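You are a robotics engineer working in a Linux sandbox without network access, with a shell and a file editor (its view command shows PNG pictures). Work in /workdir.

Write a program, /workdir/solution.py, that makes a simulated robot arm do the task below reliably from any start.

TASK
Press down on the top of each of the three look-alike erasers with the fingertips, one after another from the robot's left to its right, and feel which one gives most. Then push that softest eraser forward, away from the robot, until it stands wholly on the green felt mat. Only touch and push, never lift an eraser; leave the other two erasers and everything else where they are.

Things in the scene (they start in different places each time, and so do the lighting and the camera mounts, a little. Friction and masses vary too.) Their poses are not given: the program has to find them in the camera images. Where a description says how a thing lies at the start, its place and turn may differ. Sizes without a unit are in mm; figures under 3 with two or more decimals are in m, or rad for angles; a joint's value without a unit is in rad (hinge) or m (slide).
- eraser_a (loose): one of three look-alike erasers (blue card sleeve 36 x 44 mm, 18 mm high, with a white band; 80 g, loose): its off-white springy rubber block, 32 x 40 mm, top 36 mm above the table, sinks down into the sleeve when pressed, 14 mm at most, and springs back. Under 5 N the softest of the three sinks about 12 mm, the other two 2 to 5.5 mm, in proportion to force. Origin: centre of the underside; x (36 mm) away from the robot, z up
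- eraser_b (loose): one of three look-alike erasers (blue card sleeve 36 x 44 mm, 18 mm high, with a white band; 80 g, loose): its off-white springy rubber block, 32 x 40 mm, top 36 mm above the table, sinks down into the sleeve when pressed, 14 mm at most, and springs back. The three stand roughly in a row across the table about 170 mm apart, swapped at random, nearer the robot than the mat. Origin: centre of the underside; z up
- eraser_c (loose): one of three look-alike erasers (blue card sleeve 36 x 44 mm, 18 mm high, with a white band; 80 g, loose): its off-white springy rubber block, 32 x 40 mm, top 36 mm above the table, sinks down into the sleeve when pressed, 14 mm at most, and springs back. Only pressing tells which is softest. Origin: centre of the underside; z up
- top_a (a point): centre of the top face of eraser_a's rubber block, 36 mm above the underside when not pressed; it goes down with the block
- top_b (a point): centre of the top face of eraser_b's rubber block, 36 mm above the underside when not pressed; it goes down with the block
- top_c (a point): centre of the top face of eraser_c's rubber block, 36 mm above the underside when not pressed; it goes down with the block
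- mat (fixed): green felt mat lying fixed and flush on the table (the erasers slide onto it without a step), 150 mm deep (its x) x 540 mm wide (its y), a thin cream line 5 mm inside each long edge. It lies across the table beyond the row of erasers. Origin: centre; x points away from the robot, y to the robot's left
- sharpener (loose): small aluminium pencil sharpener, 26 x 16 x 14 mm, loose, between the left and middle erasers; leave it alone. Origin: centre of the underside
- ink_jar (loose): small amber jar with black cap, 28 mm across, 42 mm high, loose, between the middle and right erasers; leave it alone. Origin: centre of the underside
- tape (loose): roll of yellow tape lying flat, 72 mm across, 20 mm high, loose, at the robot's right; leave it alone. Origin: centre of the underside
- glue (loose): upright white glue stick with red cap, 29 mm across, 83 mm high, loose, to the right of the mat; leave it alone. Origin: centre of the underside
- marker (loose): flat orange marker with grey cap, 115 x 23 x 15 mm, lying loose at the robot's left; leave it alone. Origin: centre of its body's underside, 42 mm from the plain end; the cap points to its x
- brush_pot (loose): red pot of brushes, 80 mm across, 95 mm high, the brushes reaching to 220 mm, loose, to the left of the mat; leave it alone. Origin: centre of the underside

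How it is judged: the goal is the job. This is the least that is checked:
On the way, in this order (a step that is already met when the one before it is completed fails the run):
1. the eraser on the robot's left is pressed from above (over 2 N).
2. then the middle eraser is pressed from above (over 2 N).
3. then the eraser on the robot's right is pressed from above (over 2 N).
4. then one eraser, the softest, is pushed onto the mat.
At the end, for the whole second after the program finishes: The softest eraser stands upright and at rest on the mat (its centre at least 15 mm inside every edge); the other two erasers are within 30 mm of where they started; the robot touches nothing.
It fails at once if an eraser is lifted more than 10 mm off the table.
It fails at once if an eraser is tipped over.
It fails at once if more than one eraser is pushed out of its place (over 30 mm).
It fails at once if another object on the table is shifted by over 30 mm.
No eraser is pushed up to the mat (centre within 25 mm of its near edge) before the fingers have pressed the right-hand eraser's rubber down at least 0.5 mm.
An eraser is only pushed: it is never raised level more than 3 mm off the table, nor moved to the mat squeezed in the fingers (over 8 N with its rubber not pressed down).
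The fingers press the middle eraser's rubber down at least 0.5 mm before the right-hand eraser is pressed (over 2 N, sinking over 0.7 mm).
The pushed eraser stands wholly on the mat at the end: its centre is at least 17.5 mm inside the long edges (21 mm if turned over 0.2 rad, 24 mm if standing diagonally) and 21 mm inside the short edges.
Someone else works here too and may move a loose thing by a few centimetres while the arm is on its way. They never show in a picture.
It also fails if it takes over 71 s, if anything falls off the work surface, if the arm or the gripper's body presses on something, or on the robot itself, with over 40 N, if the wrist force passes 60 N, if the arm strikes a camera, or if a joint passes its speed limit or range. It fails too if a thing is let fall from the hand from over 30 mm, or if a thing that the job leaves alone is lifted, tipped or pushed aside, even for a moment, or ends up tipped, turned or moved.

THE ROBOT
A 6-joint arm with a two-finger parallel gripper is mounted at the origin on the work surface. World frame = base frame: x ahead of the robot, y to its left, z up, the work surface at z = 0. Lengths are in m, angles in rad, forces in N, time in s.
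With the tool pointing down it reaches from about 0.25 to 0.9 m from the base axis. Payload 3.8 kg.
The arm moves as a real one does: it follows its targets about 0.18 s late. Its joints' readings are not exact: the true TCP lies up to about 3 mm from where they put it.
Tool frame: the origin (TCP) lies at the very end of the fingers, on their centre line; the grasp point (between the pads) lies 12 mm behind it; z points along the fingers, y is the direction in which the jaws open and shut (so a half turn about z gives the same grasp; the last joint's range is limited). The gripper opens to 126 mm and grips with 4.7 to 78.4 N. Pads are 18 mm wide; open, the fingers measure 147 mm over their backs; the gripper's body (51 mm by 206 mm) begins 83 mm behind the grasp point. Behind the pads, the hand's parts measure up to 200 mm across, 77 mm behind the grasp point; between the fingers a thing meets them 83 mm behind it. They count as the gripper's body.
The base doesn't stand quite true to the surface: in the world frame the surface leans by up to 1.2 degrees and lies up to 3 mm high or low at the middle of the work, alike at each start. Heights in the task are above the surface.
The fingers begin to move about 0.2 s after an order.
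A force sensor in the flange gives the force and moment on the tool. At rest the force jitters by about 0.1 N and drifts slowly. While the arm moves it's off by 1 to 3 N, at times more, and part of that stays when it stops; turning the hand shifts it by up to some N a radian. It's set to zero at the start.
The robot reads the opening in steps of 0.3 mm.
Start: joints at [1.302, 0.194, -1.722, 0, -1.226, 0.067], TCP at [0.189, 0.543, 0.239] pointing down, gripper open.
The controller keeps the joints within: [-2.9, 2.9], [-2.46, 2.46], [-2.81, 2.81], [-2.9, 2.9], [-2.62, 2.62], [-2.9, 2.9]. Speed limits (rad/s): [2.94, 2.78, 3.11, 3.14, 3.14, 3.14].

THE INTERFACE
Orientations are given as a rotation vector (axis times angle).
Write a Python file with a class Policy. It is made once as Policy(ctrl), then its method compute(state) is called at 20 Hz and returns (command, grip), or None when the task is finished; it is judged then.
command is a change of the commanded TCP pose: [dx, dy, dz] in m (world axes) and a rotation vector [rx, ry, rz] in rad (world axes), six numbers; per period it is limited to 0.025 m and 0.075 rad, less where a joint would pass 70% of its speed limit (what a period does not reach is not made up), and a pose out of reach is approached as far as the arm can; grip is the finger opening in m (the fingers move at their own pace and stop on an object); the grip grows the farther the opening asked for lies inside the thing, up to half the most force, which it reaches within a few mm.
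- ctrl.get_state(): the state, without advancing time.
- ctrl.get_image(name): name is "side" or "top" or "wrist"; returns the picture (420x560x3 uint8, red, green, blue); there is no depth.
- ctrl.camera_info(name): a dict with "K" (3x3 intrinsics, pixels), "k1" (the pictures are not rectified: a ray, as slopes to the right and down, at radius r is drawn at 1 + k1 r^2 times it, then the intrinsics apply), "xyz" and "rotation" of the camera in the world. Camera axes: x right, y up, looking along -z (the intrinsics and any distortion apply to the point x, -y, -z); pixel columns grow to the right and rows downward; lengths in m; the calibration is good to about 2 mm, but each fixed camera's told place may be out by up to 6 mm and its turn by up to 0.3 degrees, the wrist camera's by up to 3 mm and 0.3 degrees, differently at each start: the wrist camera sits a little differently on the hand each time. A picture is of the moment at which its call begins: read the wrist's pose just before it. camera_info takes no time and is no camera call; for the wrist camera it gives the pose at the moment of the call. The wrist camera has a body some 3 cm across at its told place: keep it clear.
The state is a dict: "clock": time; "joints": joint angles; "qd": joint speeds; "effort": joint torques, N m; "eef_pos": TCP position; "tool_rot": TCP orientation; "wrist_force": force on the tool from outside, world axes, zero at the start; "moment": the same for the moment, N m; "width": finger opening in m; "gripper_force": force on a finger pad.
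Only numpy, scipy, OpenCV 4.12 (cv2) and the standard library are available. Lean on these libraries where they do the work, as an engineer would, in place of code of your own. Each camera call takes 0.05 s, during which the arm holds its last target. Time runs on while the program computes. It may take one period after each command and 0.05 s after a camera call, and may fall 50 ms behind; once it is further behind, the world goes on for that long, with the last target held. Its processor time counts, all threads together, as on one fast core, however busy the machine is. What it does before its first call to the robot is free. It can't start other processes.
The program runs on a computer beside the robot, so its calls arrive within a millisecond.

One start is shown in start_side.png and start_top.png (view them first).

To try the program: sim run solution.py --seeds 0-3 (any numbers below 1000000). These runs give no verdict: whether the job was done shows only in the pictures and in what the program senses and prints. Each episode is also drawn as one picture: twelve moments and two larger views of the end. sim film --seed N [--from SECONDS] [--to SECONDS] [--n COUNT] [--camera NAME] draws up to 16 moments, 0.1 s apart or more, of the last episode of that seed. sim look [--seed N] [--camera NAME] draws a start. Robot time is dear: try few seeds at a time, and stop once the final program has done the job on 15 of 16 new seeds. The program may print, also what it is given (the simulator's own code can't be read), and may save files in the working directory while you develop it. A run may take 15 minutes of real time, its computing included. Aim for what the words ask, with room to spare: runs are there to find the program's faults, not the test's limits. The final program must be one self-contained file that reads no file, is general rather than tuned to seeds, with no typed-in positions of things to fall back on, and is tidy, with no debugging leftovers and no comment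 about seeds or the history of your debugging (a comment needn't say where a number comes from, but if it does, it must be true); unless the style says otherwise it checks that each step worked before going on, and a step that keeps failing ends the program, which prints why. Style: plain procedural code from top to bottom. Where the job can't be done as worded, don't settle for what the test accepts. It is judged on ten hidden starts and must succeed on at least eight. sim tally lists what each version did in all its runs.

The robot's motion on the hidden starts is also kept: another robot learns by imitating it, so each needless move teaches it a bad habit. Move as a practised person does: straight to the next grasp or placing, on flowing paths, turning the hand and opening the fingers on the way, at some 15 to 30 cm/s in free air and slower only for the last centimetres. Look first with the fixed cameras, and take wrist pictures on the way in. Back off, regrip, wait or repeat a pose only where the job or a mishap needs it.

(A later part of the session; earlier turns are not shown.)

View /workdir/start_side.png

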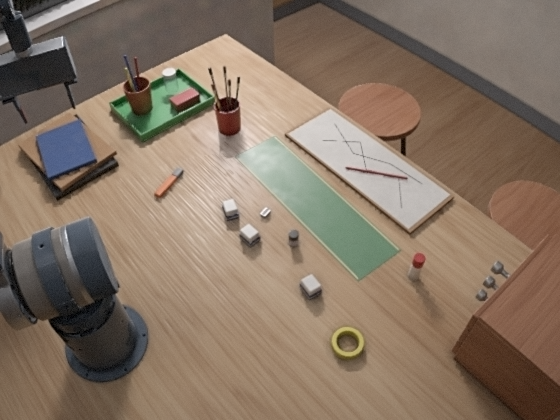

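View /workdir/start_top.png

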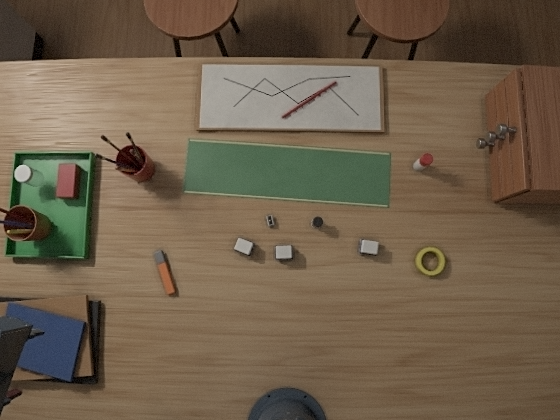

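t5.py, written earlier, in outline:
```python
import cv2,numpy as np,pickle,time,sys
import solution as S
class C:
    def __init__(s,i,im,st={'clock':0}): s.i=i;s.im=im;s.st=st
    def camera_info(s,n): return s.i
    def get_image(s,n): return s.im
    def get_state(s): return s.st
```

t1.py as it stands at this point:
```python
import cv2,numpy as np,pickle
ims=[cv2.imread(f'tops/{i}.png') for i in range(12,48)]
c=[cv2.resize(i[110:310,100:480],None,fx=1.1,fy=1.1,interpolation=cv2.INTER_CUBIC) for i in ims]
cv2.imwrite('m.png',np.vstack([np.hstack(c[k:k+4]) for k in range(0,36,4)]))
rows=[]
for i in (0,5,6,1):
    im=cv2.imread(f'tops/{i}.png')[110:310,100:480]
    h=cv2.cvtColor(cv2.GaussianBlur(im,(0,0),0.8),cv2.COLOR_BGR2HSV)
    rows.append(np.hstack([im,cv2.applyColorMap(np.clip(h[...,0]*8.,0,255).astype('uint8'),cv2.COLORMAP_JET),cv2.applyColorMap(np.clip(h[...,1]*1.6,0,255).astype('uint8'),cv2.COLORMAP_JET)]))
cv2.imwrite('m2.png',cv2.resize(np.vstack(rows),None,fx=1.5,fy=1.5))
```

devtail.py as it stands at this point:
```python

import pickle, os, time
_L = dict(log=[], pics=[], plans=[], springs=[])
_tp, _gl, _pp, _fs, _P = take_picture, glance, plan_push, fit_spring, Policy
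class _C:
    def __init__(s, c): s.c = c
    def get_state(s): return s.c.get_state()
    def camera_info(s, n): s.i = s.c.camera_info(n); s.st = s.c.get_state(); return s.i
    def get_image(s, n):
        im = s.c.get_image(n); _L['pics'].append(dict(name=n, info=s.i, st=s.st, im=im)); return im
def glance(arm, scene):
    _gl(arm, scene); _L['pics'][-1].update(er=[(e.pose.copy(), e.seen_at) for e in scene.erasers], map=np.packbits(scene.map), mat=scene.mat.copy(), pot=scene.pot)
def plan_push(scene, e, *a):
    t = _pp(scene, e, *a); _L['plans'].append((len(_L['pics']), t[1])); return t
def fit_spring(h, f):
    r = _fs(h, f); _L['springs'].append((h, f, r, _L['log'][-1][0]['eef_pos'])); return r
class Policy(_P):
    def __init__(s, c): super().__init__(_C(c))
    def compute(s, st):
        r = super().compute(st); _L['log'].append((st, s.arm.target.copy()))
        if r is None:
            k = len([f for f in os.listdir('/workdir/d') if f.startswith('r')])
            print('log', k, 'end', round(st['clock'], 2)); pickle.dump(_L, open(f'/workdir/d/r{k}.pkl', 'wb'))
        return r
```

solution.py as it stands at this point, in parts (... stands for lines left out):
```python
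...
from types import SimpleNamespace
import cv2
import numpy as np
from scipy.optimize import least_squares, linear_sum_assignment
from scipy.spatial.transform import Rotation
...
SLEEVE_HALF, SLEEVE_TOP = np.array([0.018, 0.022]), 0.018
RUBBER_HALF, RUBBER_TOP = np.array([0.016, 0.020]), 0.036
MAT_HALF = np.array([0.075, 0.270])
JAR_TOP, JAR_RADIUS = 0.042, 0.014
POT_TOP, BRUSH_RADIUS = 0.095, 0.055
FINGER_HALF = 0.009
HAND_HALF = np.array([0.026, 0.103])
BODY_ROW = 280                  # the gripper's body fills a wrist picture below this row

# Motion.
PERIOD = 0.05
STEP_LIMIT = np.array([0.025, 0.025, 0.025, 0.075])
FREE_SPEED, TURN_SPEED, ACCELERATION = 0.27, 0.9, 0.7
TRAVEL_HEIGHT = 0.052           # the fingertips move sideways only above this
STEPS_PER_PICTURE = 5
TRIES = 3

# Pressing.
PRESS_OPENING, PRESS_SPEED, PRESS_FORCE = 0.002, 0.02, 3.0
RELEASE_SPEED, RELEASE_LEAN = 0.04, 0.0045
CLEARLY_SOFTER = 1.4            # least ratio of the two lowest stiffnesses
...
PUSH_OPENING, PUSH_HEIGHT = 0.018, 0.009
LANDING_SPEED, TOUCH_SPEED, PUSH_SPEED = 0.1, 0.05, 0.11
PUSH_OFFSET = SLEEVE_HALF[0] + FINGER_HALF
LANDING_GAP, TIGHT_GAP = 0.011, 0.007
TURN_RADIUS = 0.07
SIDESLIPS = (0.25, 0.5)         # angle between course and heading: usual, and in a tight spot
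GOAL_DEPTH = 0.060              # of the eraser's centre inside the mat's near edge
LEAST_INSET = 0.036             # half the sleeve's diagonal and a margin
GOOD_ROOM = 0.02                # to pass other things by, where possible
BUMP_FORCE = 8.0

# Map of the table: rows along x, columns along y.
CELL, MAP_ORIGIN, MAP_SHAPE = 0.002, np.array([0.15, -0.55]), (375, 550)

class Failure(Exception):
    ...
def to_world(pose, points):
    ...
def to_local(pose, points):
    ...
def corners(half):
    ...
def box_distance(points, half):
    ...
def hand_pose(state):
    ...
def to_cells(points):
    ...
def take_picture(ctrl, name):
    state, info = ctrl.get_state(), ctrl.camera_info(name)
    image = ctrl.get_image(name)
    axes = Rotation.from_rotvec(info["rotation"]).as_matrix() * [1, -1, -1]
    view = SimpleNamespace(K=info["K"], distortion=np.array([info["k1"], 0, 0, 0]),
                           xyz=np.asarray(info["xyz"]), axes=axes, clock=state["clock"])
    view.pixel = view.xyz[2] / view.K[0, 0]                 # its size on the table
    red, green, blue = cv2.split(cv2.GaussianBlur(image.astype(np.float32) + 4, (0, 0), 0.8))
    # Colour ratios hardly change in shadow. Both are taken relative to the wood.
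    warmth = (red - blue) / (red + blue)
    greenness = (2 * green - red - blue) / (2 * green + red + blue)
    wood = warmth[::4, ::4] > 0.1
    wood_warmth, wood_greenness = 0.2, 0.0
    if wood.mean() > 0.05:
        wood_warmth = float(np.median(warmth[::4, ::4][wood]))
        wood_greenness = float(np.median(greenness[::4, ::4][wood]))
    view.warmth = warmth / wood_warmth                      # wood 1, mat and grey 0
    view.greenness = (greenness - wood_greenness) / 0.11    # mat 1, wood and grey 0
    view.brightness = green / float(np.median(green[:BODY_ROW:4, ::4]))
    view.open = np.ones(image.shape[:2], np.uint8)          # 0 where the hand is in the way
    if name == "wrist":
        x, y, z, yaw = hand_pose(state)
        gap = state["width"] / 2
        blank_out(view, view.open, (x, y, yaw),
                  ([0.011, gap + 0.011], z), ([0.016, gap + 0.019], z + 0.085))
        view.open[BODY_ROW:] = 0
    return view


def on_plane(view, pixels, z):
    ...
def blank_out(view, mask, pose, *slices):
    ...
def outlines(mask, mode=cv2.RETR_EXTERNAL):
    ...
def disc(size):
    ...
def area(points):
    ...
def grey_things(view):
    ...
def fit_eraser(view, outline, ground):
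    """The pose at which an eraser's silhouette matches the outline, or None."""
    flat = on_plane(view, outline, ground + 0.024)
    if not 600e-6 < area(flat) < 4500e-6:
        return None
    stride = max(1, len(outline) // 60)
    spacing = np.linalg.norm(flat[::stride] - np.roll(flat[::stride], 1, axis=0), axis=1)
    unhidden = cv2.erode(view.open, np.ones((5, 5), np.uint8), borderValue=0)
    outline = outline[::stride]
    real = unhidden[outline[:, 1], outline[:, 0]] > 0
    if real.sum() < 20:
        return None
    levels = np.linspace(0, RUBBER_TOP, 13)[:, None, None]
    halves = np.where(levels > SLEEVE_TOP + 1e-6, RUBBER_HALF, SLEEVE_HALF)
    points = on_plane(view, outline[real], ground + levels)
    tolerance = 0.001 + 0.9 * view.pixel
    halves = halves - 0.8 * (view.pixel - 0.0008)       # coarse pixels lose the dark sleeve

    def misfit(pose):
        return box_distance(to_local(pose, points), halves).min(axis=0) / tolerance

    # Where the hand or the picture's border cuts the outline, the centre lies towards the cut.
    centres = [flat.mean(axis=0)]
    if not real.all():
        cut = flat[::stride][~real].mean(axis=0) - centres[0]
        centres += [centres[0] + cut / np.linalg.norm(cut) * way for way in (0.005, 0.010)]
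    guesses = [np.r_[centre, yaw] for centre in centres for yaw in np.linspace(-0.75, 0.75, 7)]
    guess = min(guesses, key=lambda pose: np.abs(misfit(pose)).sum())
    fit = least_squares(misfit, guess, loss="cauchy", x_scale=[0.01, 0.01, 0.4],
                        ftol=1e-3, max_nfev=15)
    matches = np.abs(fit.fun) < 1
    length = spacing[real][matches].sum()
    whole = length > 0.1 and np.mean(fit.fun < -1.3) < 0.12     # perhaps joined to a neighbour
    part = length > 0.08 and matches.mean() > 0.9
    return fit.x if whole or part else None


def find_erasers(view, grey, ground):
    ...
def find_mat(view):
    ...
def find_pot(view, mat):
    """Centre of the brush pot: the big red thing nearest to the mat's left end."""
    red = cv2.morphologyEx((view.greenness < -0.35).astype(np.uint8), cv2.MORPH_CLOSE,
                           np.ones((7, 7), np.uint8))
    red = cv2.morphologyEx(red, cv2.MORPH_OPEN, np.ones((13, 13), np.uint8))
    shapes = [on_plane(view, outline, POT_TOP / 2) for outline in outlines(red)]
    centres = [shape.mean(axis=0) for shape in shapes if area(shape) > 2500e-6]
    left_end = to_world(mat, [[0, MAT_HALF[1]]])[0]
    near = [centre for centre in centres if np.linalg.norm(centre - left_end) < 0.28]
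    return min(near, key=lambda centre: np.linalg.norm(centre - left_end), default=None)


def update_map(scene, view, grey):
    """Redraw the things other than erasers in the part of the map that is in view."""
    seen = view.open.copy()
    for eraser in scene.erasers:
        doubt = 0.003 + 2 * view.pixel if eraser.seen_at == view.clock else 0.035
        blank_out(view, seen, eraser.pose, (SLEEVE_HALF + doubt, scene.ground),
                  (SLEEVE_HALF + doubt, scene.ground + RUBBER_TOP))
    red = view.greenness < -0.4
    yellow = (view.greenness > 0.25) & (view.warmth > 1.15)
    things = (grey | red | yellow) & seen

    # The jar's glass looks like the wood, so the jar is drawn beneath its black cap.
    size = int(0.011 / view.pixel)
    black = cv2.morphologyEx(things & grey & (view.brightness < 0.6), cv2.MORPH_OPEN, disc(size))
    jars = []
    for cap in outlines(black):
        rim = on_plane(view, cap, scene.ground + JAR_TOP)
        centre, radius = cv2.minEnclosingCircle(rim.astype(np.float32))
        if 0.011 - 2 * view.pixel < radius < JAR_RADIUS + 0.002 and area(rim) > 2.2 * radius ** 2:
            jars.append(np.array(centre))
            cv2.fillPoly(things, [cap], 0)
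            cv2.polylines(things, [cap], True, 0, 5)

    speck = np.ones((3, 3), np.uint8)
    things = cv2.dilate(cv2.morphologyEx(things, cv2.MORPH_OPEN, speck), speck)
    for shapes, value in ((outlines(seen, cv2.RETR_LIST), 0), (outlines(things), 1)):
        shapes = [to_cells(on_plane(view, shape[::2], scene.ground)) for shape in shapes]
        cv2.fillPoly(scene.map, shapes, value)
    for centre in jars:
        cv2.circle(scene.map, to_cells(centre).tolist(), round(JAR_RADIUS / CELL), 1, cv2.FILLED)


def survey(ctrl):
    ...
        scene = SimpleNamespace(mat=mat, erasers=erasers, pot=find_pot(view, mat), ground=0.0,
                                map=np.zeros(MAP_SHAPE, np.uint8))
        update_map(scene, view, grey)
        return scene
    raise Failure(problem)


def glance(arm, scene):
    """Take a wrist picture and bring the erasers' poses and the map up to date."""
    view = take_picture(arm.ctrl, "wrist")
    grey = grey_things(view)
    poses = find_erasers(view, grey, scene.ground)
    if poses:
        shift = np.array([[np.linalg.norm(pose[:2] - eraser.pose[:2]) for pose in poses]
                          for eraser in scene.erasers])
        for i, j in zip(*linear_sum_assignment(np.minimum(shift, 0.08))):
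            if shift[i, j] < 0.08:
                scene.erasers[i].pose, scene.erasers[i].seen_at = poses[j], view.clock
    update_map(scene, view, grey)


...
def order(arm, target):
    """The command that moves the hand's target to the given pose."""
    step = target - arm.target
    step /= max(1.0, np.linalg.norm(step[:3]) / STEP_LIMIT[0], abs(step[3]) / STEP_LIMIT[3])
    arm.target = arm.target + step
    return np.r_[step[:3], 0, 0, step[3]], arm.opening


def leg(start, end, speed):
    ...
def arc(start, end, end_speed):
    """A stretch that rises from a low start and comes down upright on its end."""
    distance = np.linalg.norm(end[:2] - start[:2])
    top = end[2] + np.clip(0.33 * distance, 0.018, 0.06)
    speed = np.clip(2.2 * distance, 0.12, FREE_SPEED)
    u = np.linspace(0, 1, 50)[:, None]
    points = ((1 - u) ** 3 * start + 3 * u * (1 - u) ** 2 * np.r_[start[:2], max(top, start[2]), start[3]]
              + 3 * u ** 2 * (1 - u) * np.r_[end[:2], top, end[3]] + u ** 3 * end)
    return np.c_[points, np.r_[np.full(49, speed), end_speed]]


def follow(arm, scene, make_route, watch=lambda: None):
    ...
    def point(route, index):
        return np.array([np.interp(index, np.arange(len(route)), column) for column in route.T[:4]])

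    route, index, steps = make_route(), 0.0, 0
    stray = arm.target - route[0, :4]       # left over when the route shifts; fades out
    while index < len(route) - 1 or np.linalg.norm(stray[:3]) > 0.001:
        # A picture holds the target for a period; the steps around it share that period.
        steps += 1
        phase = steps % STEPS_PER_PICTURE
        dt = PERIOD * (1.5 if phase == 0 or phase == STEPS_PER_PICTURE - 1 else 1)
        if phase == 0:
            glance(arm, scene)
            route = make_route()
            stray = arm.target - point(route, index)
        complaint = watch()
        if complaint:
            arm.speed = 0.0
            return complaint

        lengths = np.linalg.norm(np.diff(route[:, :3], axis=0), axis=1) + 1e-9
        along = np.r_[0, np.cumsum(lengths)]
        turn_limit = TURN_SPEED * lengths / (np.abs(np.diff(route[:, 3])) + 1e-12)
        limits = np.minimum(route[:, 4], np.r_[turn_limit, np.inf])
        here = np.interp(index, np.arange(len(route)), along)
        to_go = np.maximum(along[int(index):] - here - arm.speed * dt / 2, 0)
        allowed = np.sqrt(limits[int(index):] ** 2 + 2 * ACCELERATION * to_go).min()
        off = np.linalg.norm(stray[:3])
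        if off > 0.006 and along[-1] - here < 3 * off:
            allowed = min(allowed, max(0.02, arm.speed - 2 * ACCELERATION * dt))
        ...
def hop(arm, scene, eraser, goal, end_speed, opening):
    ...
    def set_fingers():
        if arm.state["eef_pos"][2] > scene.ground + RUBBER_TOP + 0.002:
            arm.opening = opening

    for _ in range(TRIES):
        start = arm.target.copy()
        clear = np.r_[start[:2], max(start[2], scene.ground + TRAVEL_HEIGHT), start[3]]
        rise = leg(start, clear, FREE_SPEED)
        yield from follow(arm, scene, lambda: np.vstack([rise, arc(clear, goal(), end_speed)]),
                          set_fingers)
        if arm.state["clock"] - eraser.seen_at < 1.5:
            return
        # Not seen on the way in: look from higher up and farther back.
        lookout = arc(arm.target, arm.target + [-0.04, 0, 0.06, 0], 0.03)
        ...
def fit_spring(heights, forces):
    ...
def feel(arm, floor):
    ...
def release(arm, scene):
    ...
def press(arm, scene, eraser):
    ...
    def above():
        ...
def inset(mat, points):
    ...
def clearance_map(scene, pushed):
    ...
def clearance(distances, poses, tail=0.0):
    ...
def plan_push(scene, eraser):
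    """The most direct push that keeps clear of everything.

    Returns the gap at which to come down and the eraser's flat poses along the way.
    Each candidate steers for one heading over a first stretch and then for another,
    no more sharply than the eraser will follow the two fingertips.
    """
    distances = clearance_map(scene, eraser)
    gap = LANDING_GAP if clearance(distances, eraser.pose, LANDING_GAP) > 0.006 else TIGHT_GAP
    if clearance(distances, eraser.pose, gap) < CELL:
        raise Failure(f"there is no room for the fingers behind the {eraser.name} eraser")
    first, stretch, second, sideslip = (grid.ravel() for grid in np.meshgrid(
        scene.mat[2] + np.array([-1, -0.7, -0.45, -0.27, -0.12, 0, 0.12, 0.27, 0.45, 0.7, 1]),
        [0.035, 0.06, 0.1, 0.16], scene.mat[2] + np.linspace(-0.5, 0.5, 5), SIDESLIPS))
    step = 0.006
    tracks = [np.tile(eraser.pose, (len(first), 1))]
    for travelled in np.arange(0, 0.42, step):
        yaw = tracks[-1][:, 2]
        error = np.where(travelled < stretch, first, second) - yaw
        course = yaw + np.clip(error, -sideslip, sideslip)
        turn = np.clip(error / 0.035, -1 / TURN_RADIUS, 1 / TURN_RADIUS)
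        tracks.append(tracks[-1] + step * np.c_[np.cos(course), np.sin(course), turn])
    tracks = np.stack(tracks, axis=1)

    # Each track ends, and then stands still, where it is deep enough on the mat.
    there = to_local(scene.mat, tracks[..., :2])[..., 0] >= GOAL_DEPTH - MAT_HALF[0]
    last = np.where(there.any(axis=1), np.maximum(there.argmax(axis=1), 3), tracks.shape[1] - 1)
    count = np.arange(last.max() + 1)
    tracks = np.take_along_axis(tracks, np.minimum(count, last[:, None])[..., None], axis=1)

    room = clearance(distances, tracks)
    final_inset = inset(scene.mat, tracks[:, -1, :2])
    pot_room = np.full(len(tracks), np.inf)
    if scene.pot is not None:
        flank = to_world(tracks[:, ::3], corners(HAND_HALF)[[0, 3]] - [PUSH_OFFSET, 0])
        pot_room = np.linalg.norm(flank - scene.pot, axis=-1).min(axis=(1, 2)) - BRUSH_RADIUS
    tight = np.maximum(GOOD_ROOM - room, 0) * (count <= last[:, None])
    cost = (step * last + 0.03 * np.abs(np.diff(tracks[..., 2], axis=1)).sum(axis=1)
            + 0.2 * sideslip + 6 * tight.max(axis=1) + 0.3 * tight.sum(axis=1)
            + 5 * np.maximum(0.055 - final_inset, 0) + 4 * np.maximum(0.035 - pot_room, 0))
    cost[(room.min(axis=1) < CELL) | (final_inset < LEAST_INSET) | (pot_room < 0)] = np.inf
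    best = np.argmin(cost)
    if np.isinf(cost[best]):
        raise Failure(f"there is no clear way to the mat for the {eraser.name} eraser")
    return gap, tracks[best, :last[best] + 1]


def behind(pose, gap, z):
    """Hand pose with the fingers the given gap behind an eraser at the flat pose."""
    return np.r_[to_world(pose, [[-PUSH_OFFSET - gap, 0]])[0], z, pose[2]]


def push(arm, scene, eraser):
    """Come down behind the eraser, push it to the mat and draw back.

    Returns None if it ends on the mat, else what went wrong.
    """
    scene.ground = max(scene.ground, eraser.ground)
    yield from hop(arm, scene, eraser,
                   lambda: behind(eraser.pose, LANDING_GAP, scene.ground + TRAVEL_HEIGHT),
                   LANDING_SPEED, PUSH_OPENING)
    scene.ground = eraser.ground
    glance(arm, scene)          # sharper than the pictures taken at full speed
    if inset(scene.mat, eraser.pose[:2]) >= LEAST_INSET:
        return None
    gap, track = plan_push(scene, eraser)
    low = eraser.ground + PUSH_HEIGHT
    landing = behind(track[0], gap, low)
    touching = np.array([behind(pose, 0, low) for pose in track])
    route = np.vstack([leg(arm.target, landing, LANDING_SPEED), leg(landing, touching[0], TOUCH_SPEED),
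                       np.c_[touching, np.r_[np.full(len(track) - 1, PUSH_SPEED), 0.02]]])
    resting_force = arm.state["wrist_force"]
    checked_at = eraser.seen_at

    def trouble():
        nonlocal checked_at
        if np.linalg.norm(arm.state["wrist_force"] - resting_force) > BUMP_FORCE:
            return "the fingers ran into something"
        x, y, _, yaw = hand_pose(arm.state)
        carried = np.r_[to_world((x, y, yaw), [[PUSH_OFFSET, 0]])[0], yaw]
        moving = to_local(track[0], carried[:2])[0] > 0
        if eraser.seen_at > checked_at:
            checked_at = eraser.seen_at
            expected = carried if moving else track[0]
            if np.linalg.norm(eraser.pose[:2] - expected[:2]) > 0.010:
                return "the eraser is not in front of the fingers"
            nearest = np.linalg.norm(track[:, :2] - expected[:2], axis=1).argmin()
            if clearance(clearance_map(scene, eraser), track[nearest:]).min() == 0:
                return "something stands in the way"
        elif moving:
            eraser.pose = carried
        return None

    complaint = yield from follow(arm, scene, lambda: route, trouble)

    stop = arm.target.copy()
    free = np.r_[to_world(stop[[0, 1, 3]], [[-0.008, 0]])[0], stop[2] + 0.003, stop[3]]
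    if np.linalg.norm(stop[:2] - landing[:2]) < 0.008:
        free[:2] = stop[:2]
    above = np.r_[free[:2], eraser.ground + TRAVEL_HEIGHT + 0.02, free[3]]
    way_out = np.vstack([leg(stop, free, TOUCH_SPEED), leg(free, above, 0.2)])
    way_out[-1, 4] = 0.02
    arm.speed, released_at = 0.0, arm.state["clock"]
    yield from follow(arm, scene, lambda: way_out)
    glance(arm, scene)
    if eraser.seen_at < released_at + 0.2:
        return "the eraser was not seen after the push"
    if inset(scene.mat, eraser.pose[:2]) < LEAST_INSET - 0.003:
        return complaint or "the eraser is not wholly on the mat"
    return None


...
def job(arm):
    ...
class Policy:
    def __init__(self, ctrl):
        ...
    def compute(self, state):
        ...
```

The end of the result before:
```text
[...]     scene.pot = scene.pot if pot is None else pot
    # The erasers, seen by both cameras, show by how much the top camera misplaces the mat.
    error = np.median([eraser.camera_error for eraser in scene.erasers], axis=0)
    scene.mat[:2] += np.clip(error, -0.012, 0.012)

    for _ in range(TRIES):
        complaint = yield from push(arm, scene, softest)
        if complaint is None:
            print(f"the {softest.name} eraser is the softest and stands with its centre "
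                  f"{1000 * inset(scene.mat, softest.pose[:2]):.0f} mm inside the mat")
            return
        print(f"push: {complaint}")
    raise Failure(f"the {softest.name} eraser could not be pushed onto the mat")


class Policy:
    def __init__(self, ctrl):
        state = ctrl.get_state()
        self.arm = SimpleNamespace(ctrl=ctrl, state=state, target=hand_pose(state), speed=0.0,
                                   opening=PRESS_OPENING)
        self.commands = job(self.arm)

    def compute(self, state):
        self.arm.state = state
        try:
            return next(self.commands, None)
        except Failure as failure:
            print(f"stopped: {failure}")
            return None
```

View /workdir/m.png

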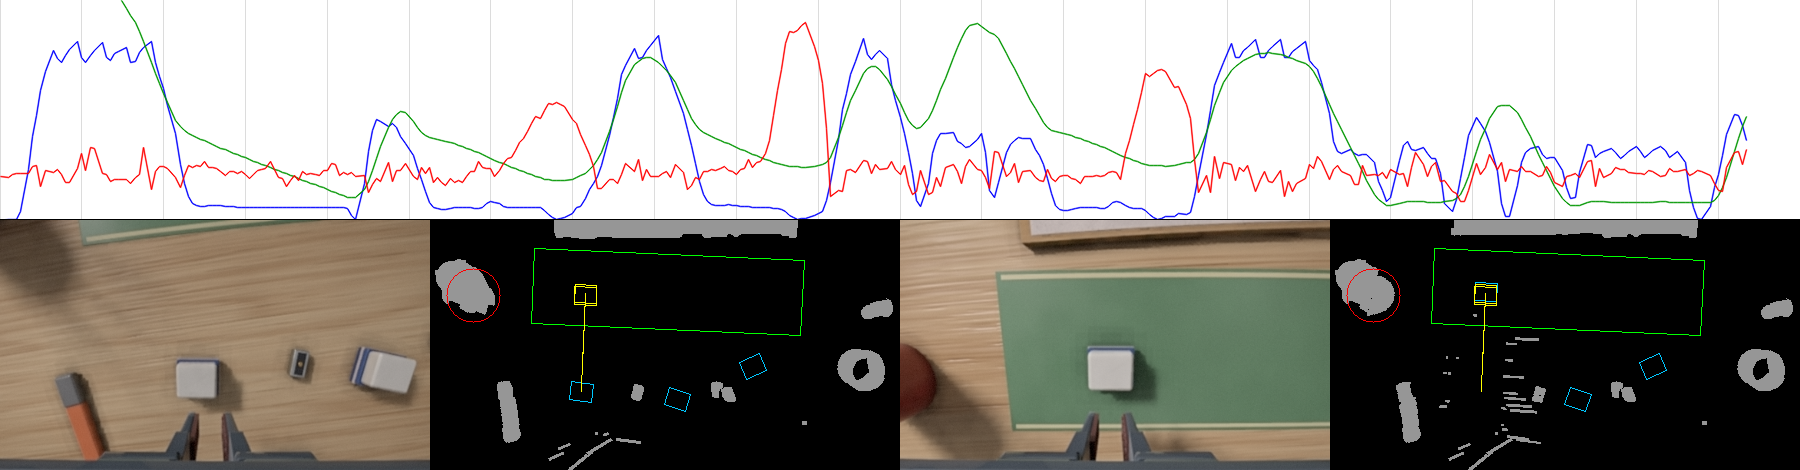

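```bash
cd /workdir; cat > t10.py <<'E'
from t5 import *
out=[]
for k in sys.argv[1:]:
    q=pickle.load(open(f'd/r{k}.pkl','rb'))['pics'][-1]
    v=S.take_picture(C(q['info'],q['im'],q['st']),'wrist')
    b=cv2.resize(q['im'][215:315,160:390,::-1],None,fx=2,fy=2,interpolation=cv2.INTER_CUBIC)
    G=cv2.resize(v.open[215:315,160:390],None,fx=2,fy=2,interpolation=cv2.INTER_NEAREST)
    cv2.drawContours(b,cv2.findContours(G,0,1)[0],-1,(0,0,255)); out.append(b)
while len(out)%4: out.append(out[0]*0)
cv2.imwrite('m.png',np.vstack([np.hstack(out[k:k+4]) for k in range(0,len(out),4)]))
E
python3 t10.py 0 1 2 3 4 5 6 7
```

View /workdir/m.png

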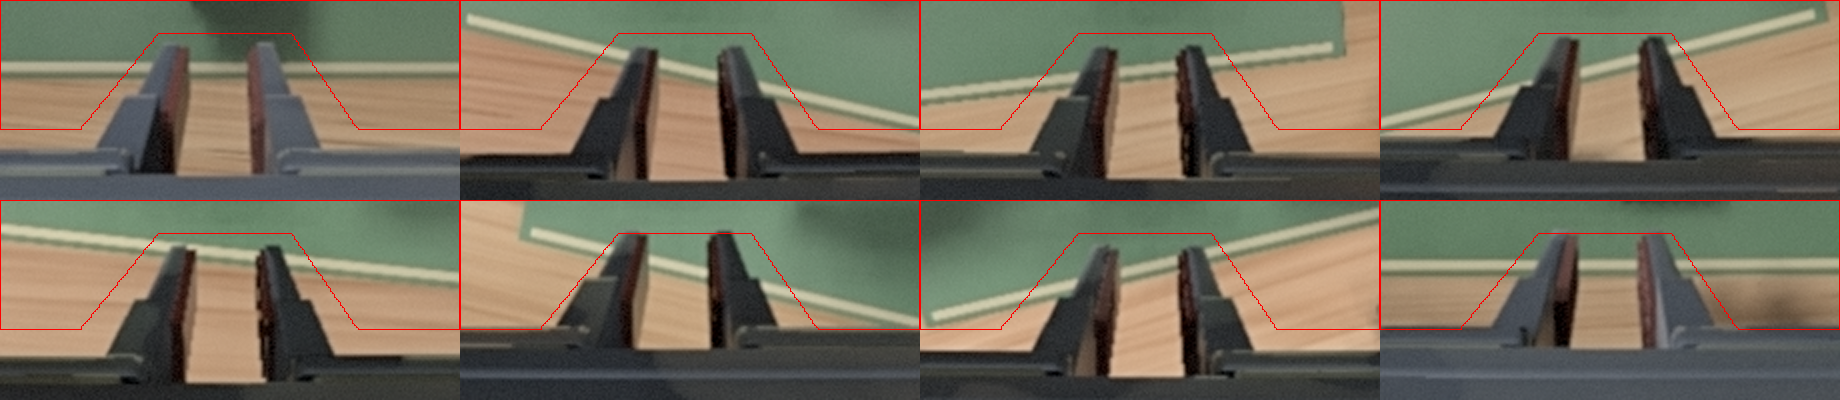

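```bash
cd /workdir; python3 - <<'E'
s=open('solution.py').read()
def rep(a,b):
    global s
    assert s.count(a)==1,(s.count(a),a); s=s.replace(a,b)
def between(a,b,new):
    global s
    i=s.index(a); j=s.index(b,i); s=s[:i]+new+s[j:]
rep("BODY_ROW = 280                  # the gripper's body fills a wrist picture below this row","BODY_ROW = 272                  # the gripper's body shows in a wrist picture only below this row")
rep("([0.011, gap + 0.011], z), ([0.016, gap + 0.019], z + 0.085))","([0.012, gap + 0.012], z), ([0.016, gap + 0.020], z + 0.085))")
rep("    seen = view.open.copy()\n","    seen = cv2.erode(view.open, np.ones((11, 11), np.uint8))\n")
rep("STEP_LIMIT = np.array([0.025, 0.025, 0.025, 0.075])","MAX_STEP, MAX_TURN = 0.025, 0.075")
rep("STEP_LIMIT[0]","MAX_STEP"); rep("STEP_LIMIT[3]","MAX_TURN")
rep("""    points = on_plane(view, outline[real], ground + levels)
    tolerance = 0.001 + 0.9 * view.pixel
    halves = halves - 0.8 * (view.pixel - 0.0008)       # coarse pixels lose the dark sleeve
""","""    halves = halves - 0.8 * (view.pixel - 0.0008)       # coarse pixels lose the dark sleeve
    points = on_plane(view, outline[real], ground + levels)
    tolerance = 0.001 + 0.9 * view.pixel
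""")
rep("""    def misfit(pose):
""","""    def misfit(pose):
        # A ray on the silhouette grazes the eraser at one level and enters it at none.
""")
rep("""        off = np.linalg.norm(stray[:3])
        if off > 0.006 and along[-1] - here < 3 * off:
""","""        off = np.linalg.norm(stray[:3])
        if off > 0.006 and along[-1] - here < 3 * off:      # the goal has moved at a late moment
""")
between("    points = ((1 - u) ** 3","    return np.c_[points","""    over_start = np.r_[start[:2], max(top, start[2]), start[3]]
    over_end = np.r_[end[:2], top, end[3]]
    points = ((1 - u) ** 3 * start + 3 * u * (1 - u) ** 2 * over_start
              + 3 * u ** 2 * (1 - u) * over_end + u ** 3 * end)
""")
rep("""    route = np.vstack([leg(arm.target, landing, LANDING_SPEED), leg(landing, touching[0], TOUCH_SPEED),
                       np.c_[touching, np.r_[np.full(len(track) - 1, PUSH_SPEED), 0.02]]])
""","""    route = np.vstack([leg(arm.target, landing, LANDING_SPEED),
                       leg(landing, touching[0], TOUCH_SPEED),
                       np.c_[touching, np.full(len(track), PUSH_SPEED)]])
    route[-1, 4] = STOP_SPEED
""")
rep("FREE_SPEED, TURN_SPEED, ACCELERATION = 0.27, 0.9, 0.7","FREE_SPEED, STOP_SPEED, TURN_SPEED, ACCELERATION = 0.27, 0.02, 0.9, 0.7")
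rep("max(0.02, arm.speed - 2","max(STOP_SPEED, arm.speed - 2")
rep("[-0.04, 0, 0.06, 0], 0.03)","[-0.04, 0, 0.06, 0], STOP_SPEED)")
between("\n    stop = arm.target.copy()","    glance(arm, scene)\n    if eraser.seen_at < rel","""    released_at = arm.state["clock"]
    yield from draw_back(arm, scene, min(np.linalg.norm(arm.target[:2] - landing[:2]), 0.008))
""")
rep("def push(arm",'''def draw_back(arm, scene, distance):
    """Take the fingers back from the eraser and up."""
    x, y, z, yaw = start = arm.target.copy()
    free = np.r_[to_world((x, y, yaw), [[-distance, 0]])[0], z + 0.003, yaw]
    above = np.r_[free[:2], scene.ground + TRAVEL_HEIGHT + 0.02, yaw]
    route = np.vstack([leg(start, free, TOUCH_SPEED), leg(free, above, FREE_SPEED)])
    route[-1, 4] = STOP_SPEED
    arm.speed = 0.0
    yield from follow(arm, scene, lambda: route)


def push(arm''')
rep("< LEAST_INSET - 0.003:","< LEAST_INSET:")
rep("(final_inset < LEAST_INSET)","(final_inset < LEAST_INSET + CELL)")
rep("LEAST_INSET = 0.036 ","LEAST_INSET = 0.035 ")
open('solution.py','w').write(s)
E
awk 'length>100{print FILENAME":"FNR": "length}' solution.py
for s in $(seq 48 167); do f=$(sim look --seed $s --camera top | awk '{print $2}'); mv $f tops/$s.png; done
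cat > t11.py <<'E'
from t5 import *
rooms=[];ins=[]
for i in range(168):
    try: sc=S.survey(C(info,cv2.imread(f'tops/{i}.png')[...,::-1].copy()))
    except S.Failure as f: print(i,f); continue
    if sc.pot is None: print(i,'no pot')
    for e in sc.erasers:
        try: t=S.plan_push(sc,e)[1]; rooms.append(S.clearance(S.clearance_map(sc,e),t).min()); ins.append(S.inset(sc.mat,t[-1,:2]))
        except S.Failure as f: print(i,f)
print(len(rooms),np.sort(rooms)[:12].round(3),np.sort(ins)[:8].round(3))
E
python3 t11.py
```

```text
165 no pot
504 [0.009 0.009 0.009 0.01  0.012 0.014 0.014 0.017 0.017 0.017 0.017 0.018] [0.054 0.055 0.055 0.055 0.055 0.055 0.055 0.055]
```

```bash
cd /workdir; sim run solution.py --seeds 1000-1007
```

View /workdir/tops/165.png

```text
seed 1000: ran (15.4 s)
  peaks (forces smoothed over 0.04 s; joint_speed as a share of its limit): {'wrist_N': 10.76, 'joint_speed': 0.27}; upsets: ['eraser_a was moved 30 mm at 4.4 s']
  printed:
    left eraser: gives 6.6 mm under 5 N
    middle eraser: gives 13.5 mm under 5 N
    right eraser: gives 2.8 mm under 5 N
    the middle eraser is the softest and stands with its centre 63 mm inside the mat
seed 1001: ran (16.1 s)
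  peaks (forces smoothed over 0.04 s; joint_speed as a share of its limit): {'wrist_N': 9.44, 'joint_speed': 0.21}; upsets: ['eraser_a was moved 31 mm at 5.3 s']
  printed:
    left eraser: gives 5.5 mm under 5 N
    middle eraser: gives 13.5 mm under 5 N
    right eraser: gives 2.9 mm under 5 N
    the middle eraser is the softest and stands with its centre 61 mm inside the mat
seed 1002: ran (17.75 s)
  peaks (forces smoothed over 0.04 s; joint_speed as a share of its limit): {'wrist_N': 10.02, 'joint_speed': 0.33}
  printed:
    left eraser: gives 13.8 mm under 5 N
    middle eraser: gives 2.7 mm under 5 N
    right eraser: gives 5.2 mm under 5 N
    the left eraser is the softest and stands with its centre 63 mm inside the mat
seed 1003: ran (15.4 s)
  peaks (forces smoothed over 0.04 s; joint_speed as a share of its limit): {'wrist_N': 10.44, 'joint_speed': 0.2}; upsets: ['eraser_a was moved 34 mm at 1.6 s']
  printed:
    left eraser: gives 5.7 mm under 5 N
    middle eraser: gives 2.7 mm under 5 N
    right eraser: gives 11.8 mm under 5 N
    the right eraser is the softest and stands with its centre 60 mm inside the mat
seed 1004: ran (14.45 s)
  peaks (forces smoothed over 0.04 s; joint_speed as a share of its limit): {'wrist_N': 9.67, 'joint_speed': 0.21}; upsets: ['eraser_a was moved 32 mm at 1.5 s']
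  printed:
    left eraser: gives 3.0 mm under 5 N
    middle eraser: gives 5.9 mm under 5 N
    right eraser: gives 11.1 mm under 5 N
    the right eraser is the softest and stands with its centre 58 mm inside the mat
seed 1005: ran (15.15 s)
  peaks (forces smoothed over 0.04 s; joint_speed as a share of its limit): {'wrist_N': 9.13, 'joint_speed': 0.34}
  printed:
    left eraser: gives 5.0 mm under 5 N
    middle eraser: gives 11.3 mm under 5 N
    right eraser: gives 2.6 mm under 5 N
    the middle eraser is the softest and stands with its centre 62 mm inside the mat
seed 1006: ran (15.6 s)
  peaks (forces smoothed over 0.04 s; joint_speed as a share of its limit): {'wrist_N': 10.64, 'joint_speed': 0.21}; upsets: ['eraser_a was moved 27 mm at 1.8 s']
  printed:
    left eraser: gives 14.6 mm under 5 N
    middle eraser: gives 2.8 mm under 5 N
    right eraser: gives 4.8 mm under 5 N
    the left eraser is the softest and stands with its centre 64 mm inside the mat
seed 1007: ran (14.2 s)
  peaks (forces smoothed over 0.04 s; joint_speed as a share of its limit): {'wrist_N': 9.18, 'joint_speed': 0.22}; upsets: ['eraser_a was moved 19 mm at 1.2 s']
  printed:
    left eraser: gives 2.9 mm under 5 N
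    middle eraser: gives 5.3 mm under 5 N
    right eraser: gives 14.3 mm under 5 N
    the right eraser is the softest and stands with its centre 63 mm inside the mat
seed 1000 drawn, picture: /workdir/pics/film_20_1000.png
seed 1001 drawn, picture: /workdir/pics/film_20_1001.png
seed 1002 drawn, picture: /workdir/pics/film_20_1002.png
seed 1003 drawn, picture: /workdir/pics/film_20_1003.png
seed 1004 drawn, picture: /workdir/pics/film_20_1004.png
seed 1005 drawn, picture: /workdir/pics/film_20_1005.png
seed 1006 drawn, picture: /workdir/pics/film_20_1006.png
seed 1007 drawn, picture: /workdir/pics/film_20_1007.png
8 run
```

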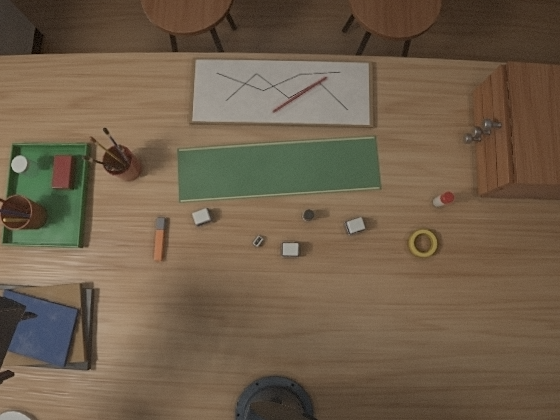

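```bash
cd /workdir; cat > chk.py <<'E'
import sys,glob,subprocess,cv2,numpy as np
rows=[]
for s in sys.argv[1:]:
    f=max(glob.glob(f'pics/film_*_{s}.png'),key=lambda f:int(f.split('_')[1])); im=cv2.imread(f)
    st=cv2.imread(subprocess.run(['sim','look','--seed',s,'--camera','top'],capture_output=True,text=True).stdout.split()[1])
    top=cv2.resize(im[675:,600:],(560,420),interpolation=cv2.INTER_AREA); wr=cv2.resize(im[675:1000,:600],(388,210))
    d=cv2.absdiff(cv2.GaussianBlur(st,(0,0),1),cv2.GaussianBlur(top,(0,0),1))
    c=lambda a:a[100:310,80:480]
    r=np.hstack([c(st),c(top),np.clip(c(d)*4.,0,255).astype('uint8'),wr]); cv2.putText(r,s,(3,205),0,.6,(0,255,255),2); rows.append(r)
cv2.imwrite('m.png',np.vstack(rows))
E
python3 chk.py $(seq 1000 1007)
python3 - <<'E'
import pickle,numpy as np,sys
sys.path.insert(0,'/workdir'); import solution as S
for k in range(8):
    L=pickle.load(open(f'/workdir/d/r{k}.pkl','rb')); o=[]
    for h,f,r,e in L['springs']:
        o.append('|'+' '.join('%5.1f'%(5000/S.fit_spring(h[n:],f[n:])[1]) for n in (0,4,7,10)))
    print(*o)
from t5 import *
for thr in (-.35,-.27,-.2):
    src=open('/workdir/solution.py').read().replace('view.greenness < -0.35',f'view.greenness < {thr}'); g={}; exec(src,g); P=[]
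    for i in range(168):
        v=S.take_picture(C(info,cv2.imread(f'/workdir/tops/{i}.png')[...,::-1].copy()),'top'); p=g['find_pot'](v,S.find_mat(v)); P.append(p if p is not None else [np.nan]*2)
    P=np.array(P); P0=P if thr==-.35 else P0
    print(thr,np.isnan(P[:,0]).sum(),np.sort(np.nan_to_num(np.linalg.norm(P-P0,axis=1)))[-5:].round(3))
E
```

View /workdir/m.png

```text
|  3.0   3.1   3.1   3.0 |  5.2   5.3   5.2   5.4 | 13.7  14.0  13.7  13.8
| 15.4  15.6  15.3  14.9 |  2.8   2.8   2.8   2.8 |  5.2   5.3   5.3   5.4
|  5.0   4.9   4.9   4.9 |  2.8   2.8   2.9   2.9 | 12.5  12.7  12.5  12.7
| 15.2  14.4  14.4  16.2 |  5.6   5.6   5.4   5.5 |  2.9   2.9   2.9   3.0
| 12.9  12.7  12.7  12.8 |  5.2   5.0   5.0   5.0 |  2.8   2.8   2.7   2.7
|  2.8   2.8   2.8   3.0 | 12.8  12.7  12.7  12.6 |  4.9   5.0   4.8   4.8
| 11.8  11.6  11.8  11.6 |  6.2   6.2   6.2   6.2 |  2.9   2.9   2.8   2.8
| 12.6  12.9  12.6  12.7 |  2.7   2.8   2.8   2.8 |  4.2   4.2   4.2   4.3
-0.35 1 [0. 0. 0. 0. 0.]
-0.27 0 [0.003 0.003 0.003 0.003 0.009]
-0.2 0 [0.003 0.003 0.004 0.004 0.01 ]
```

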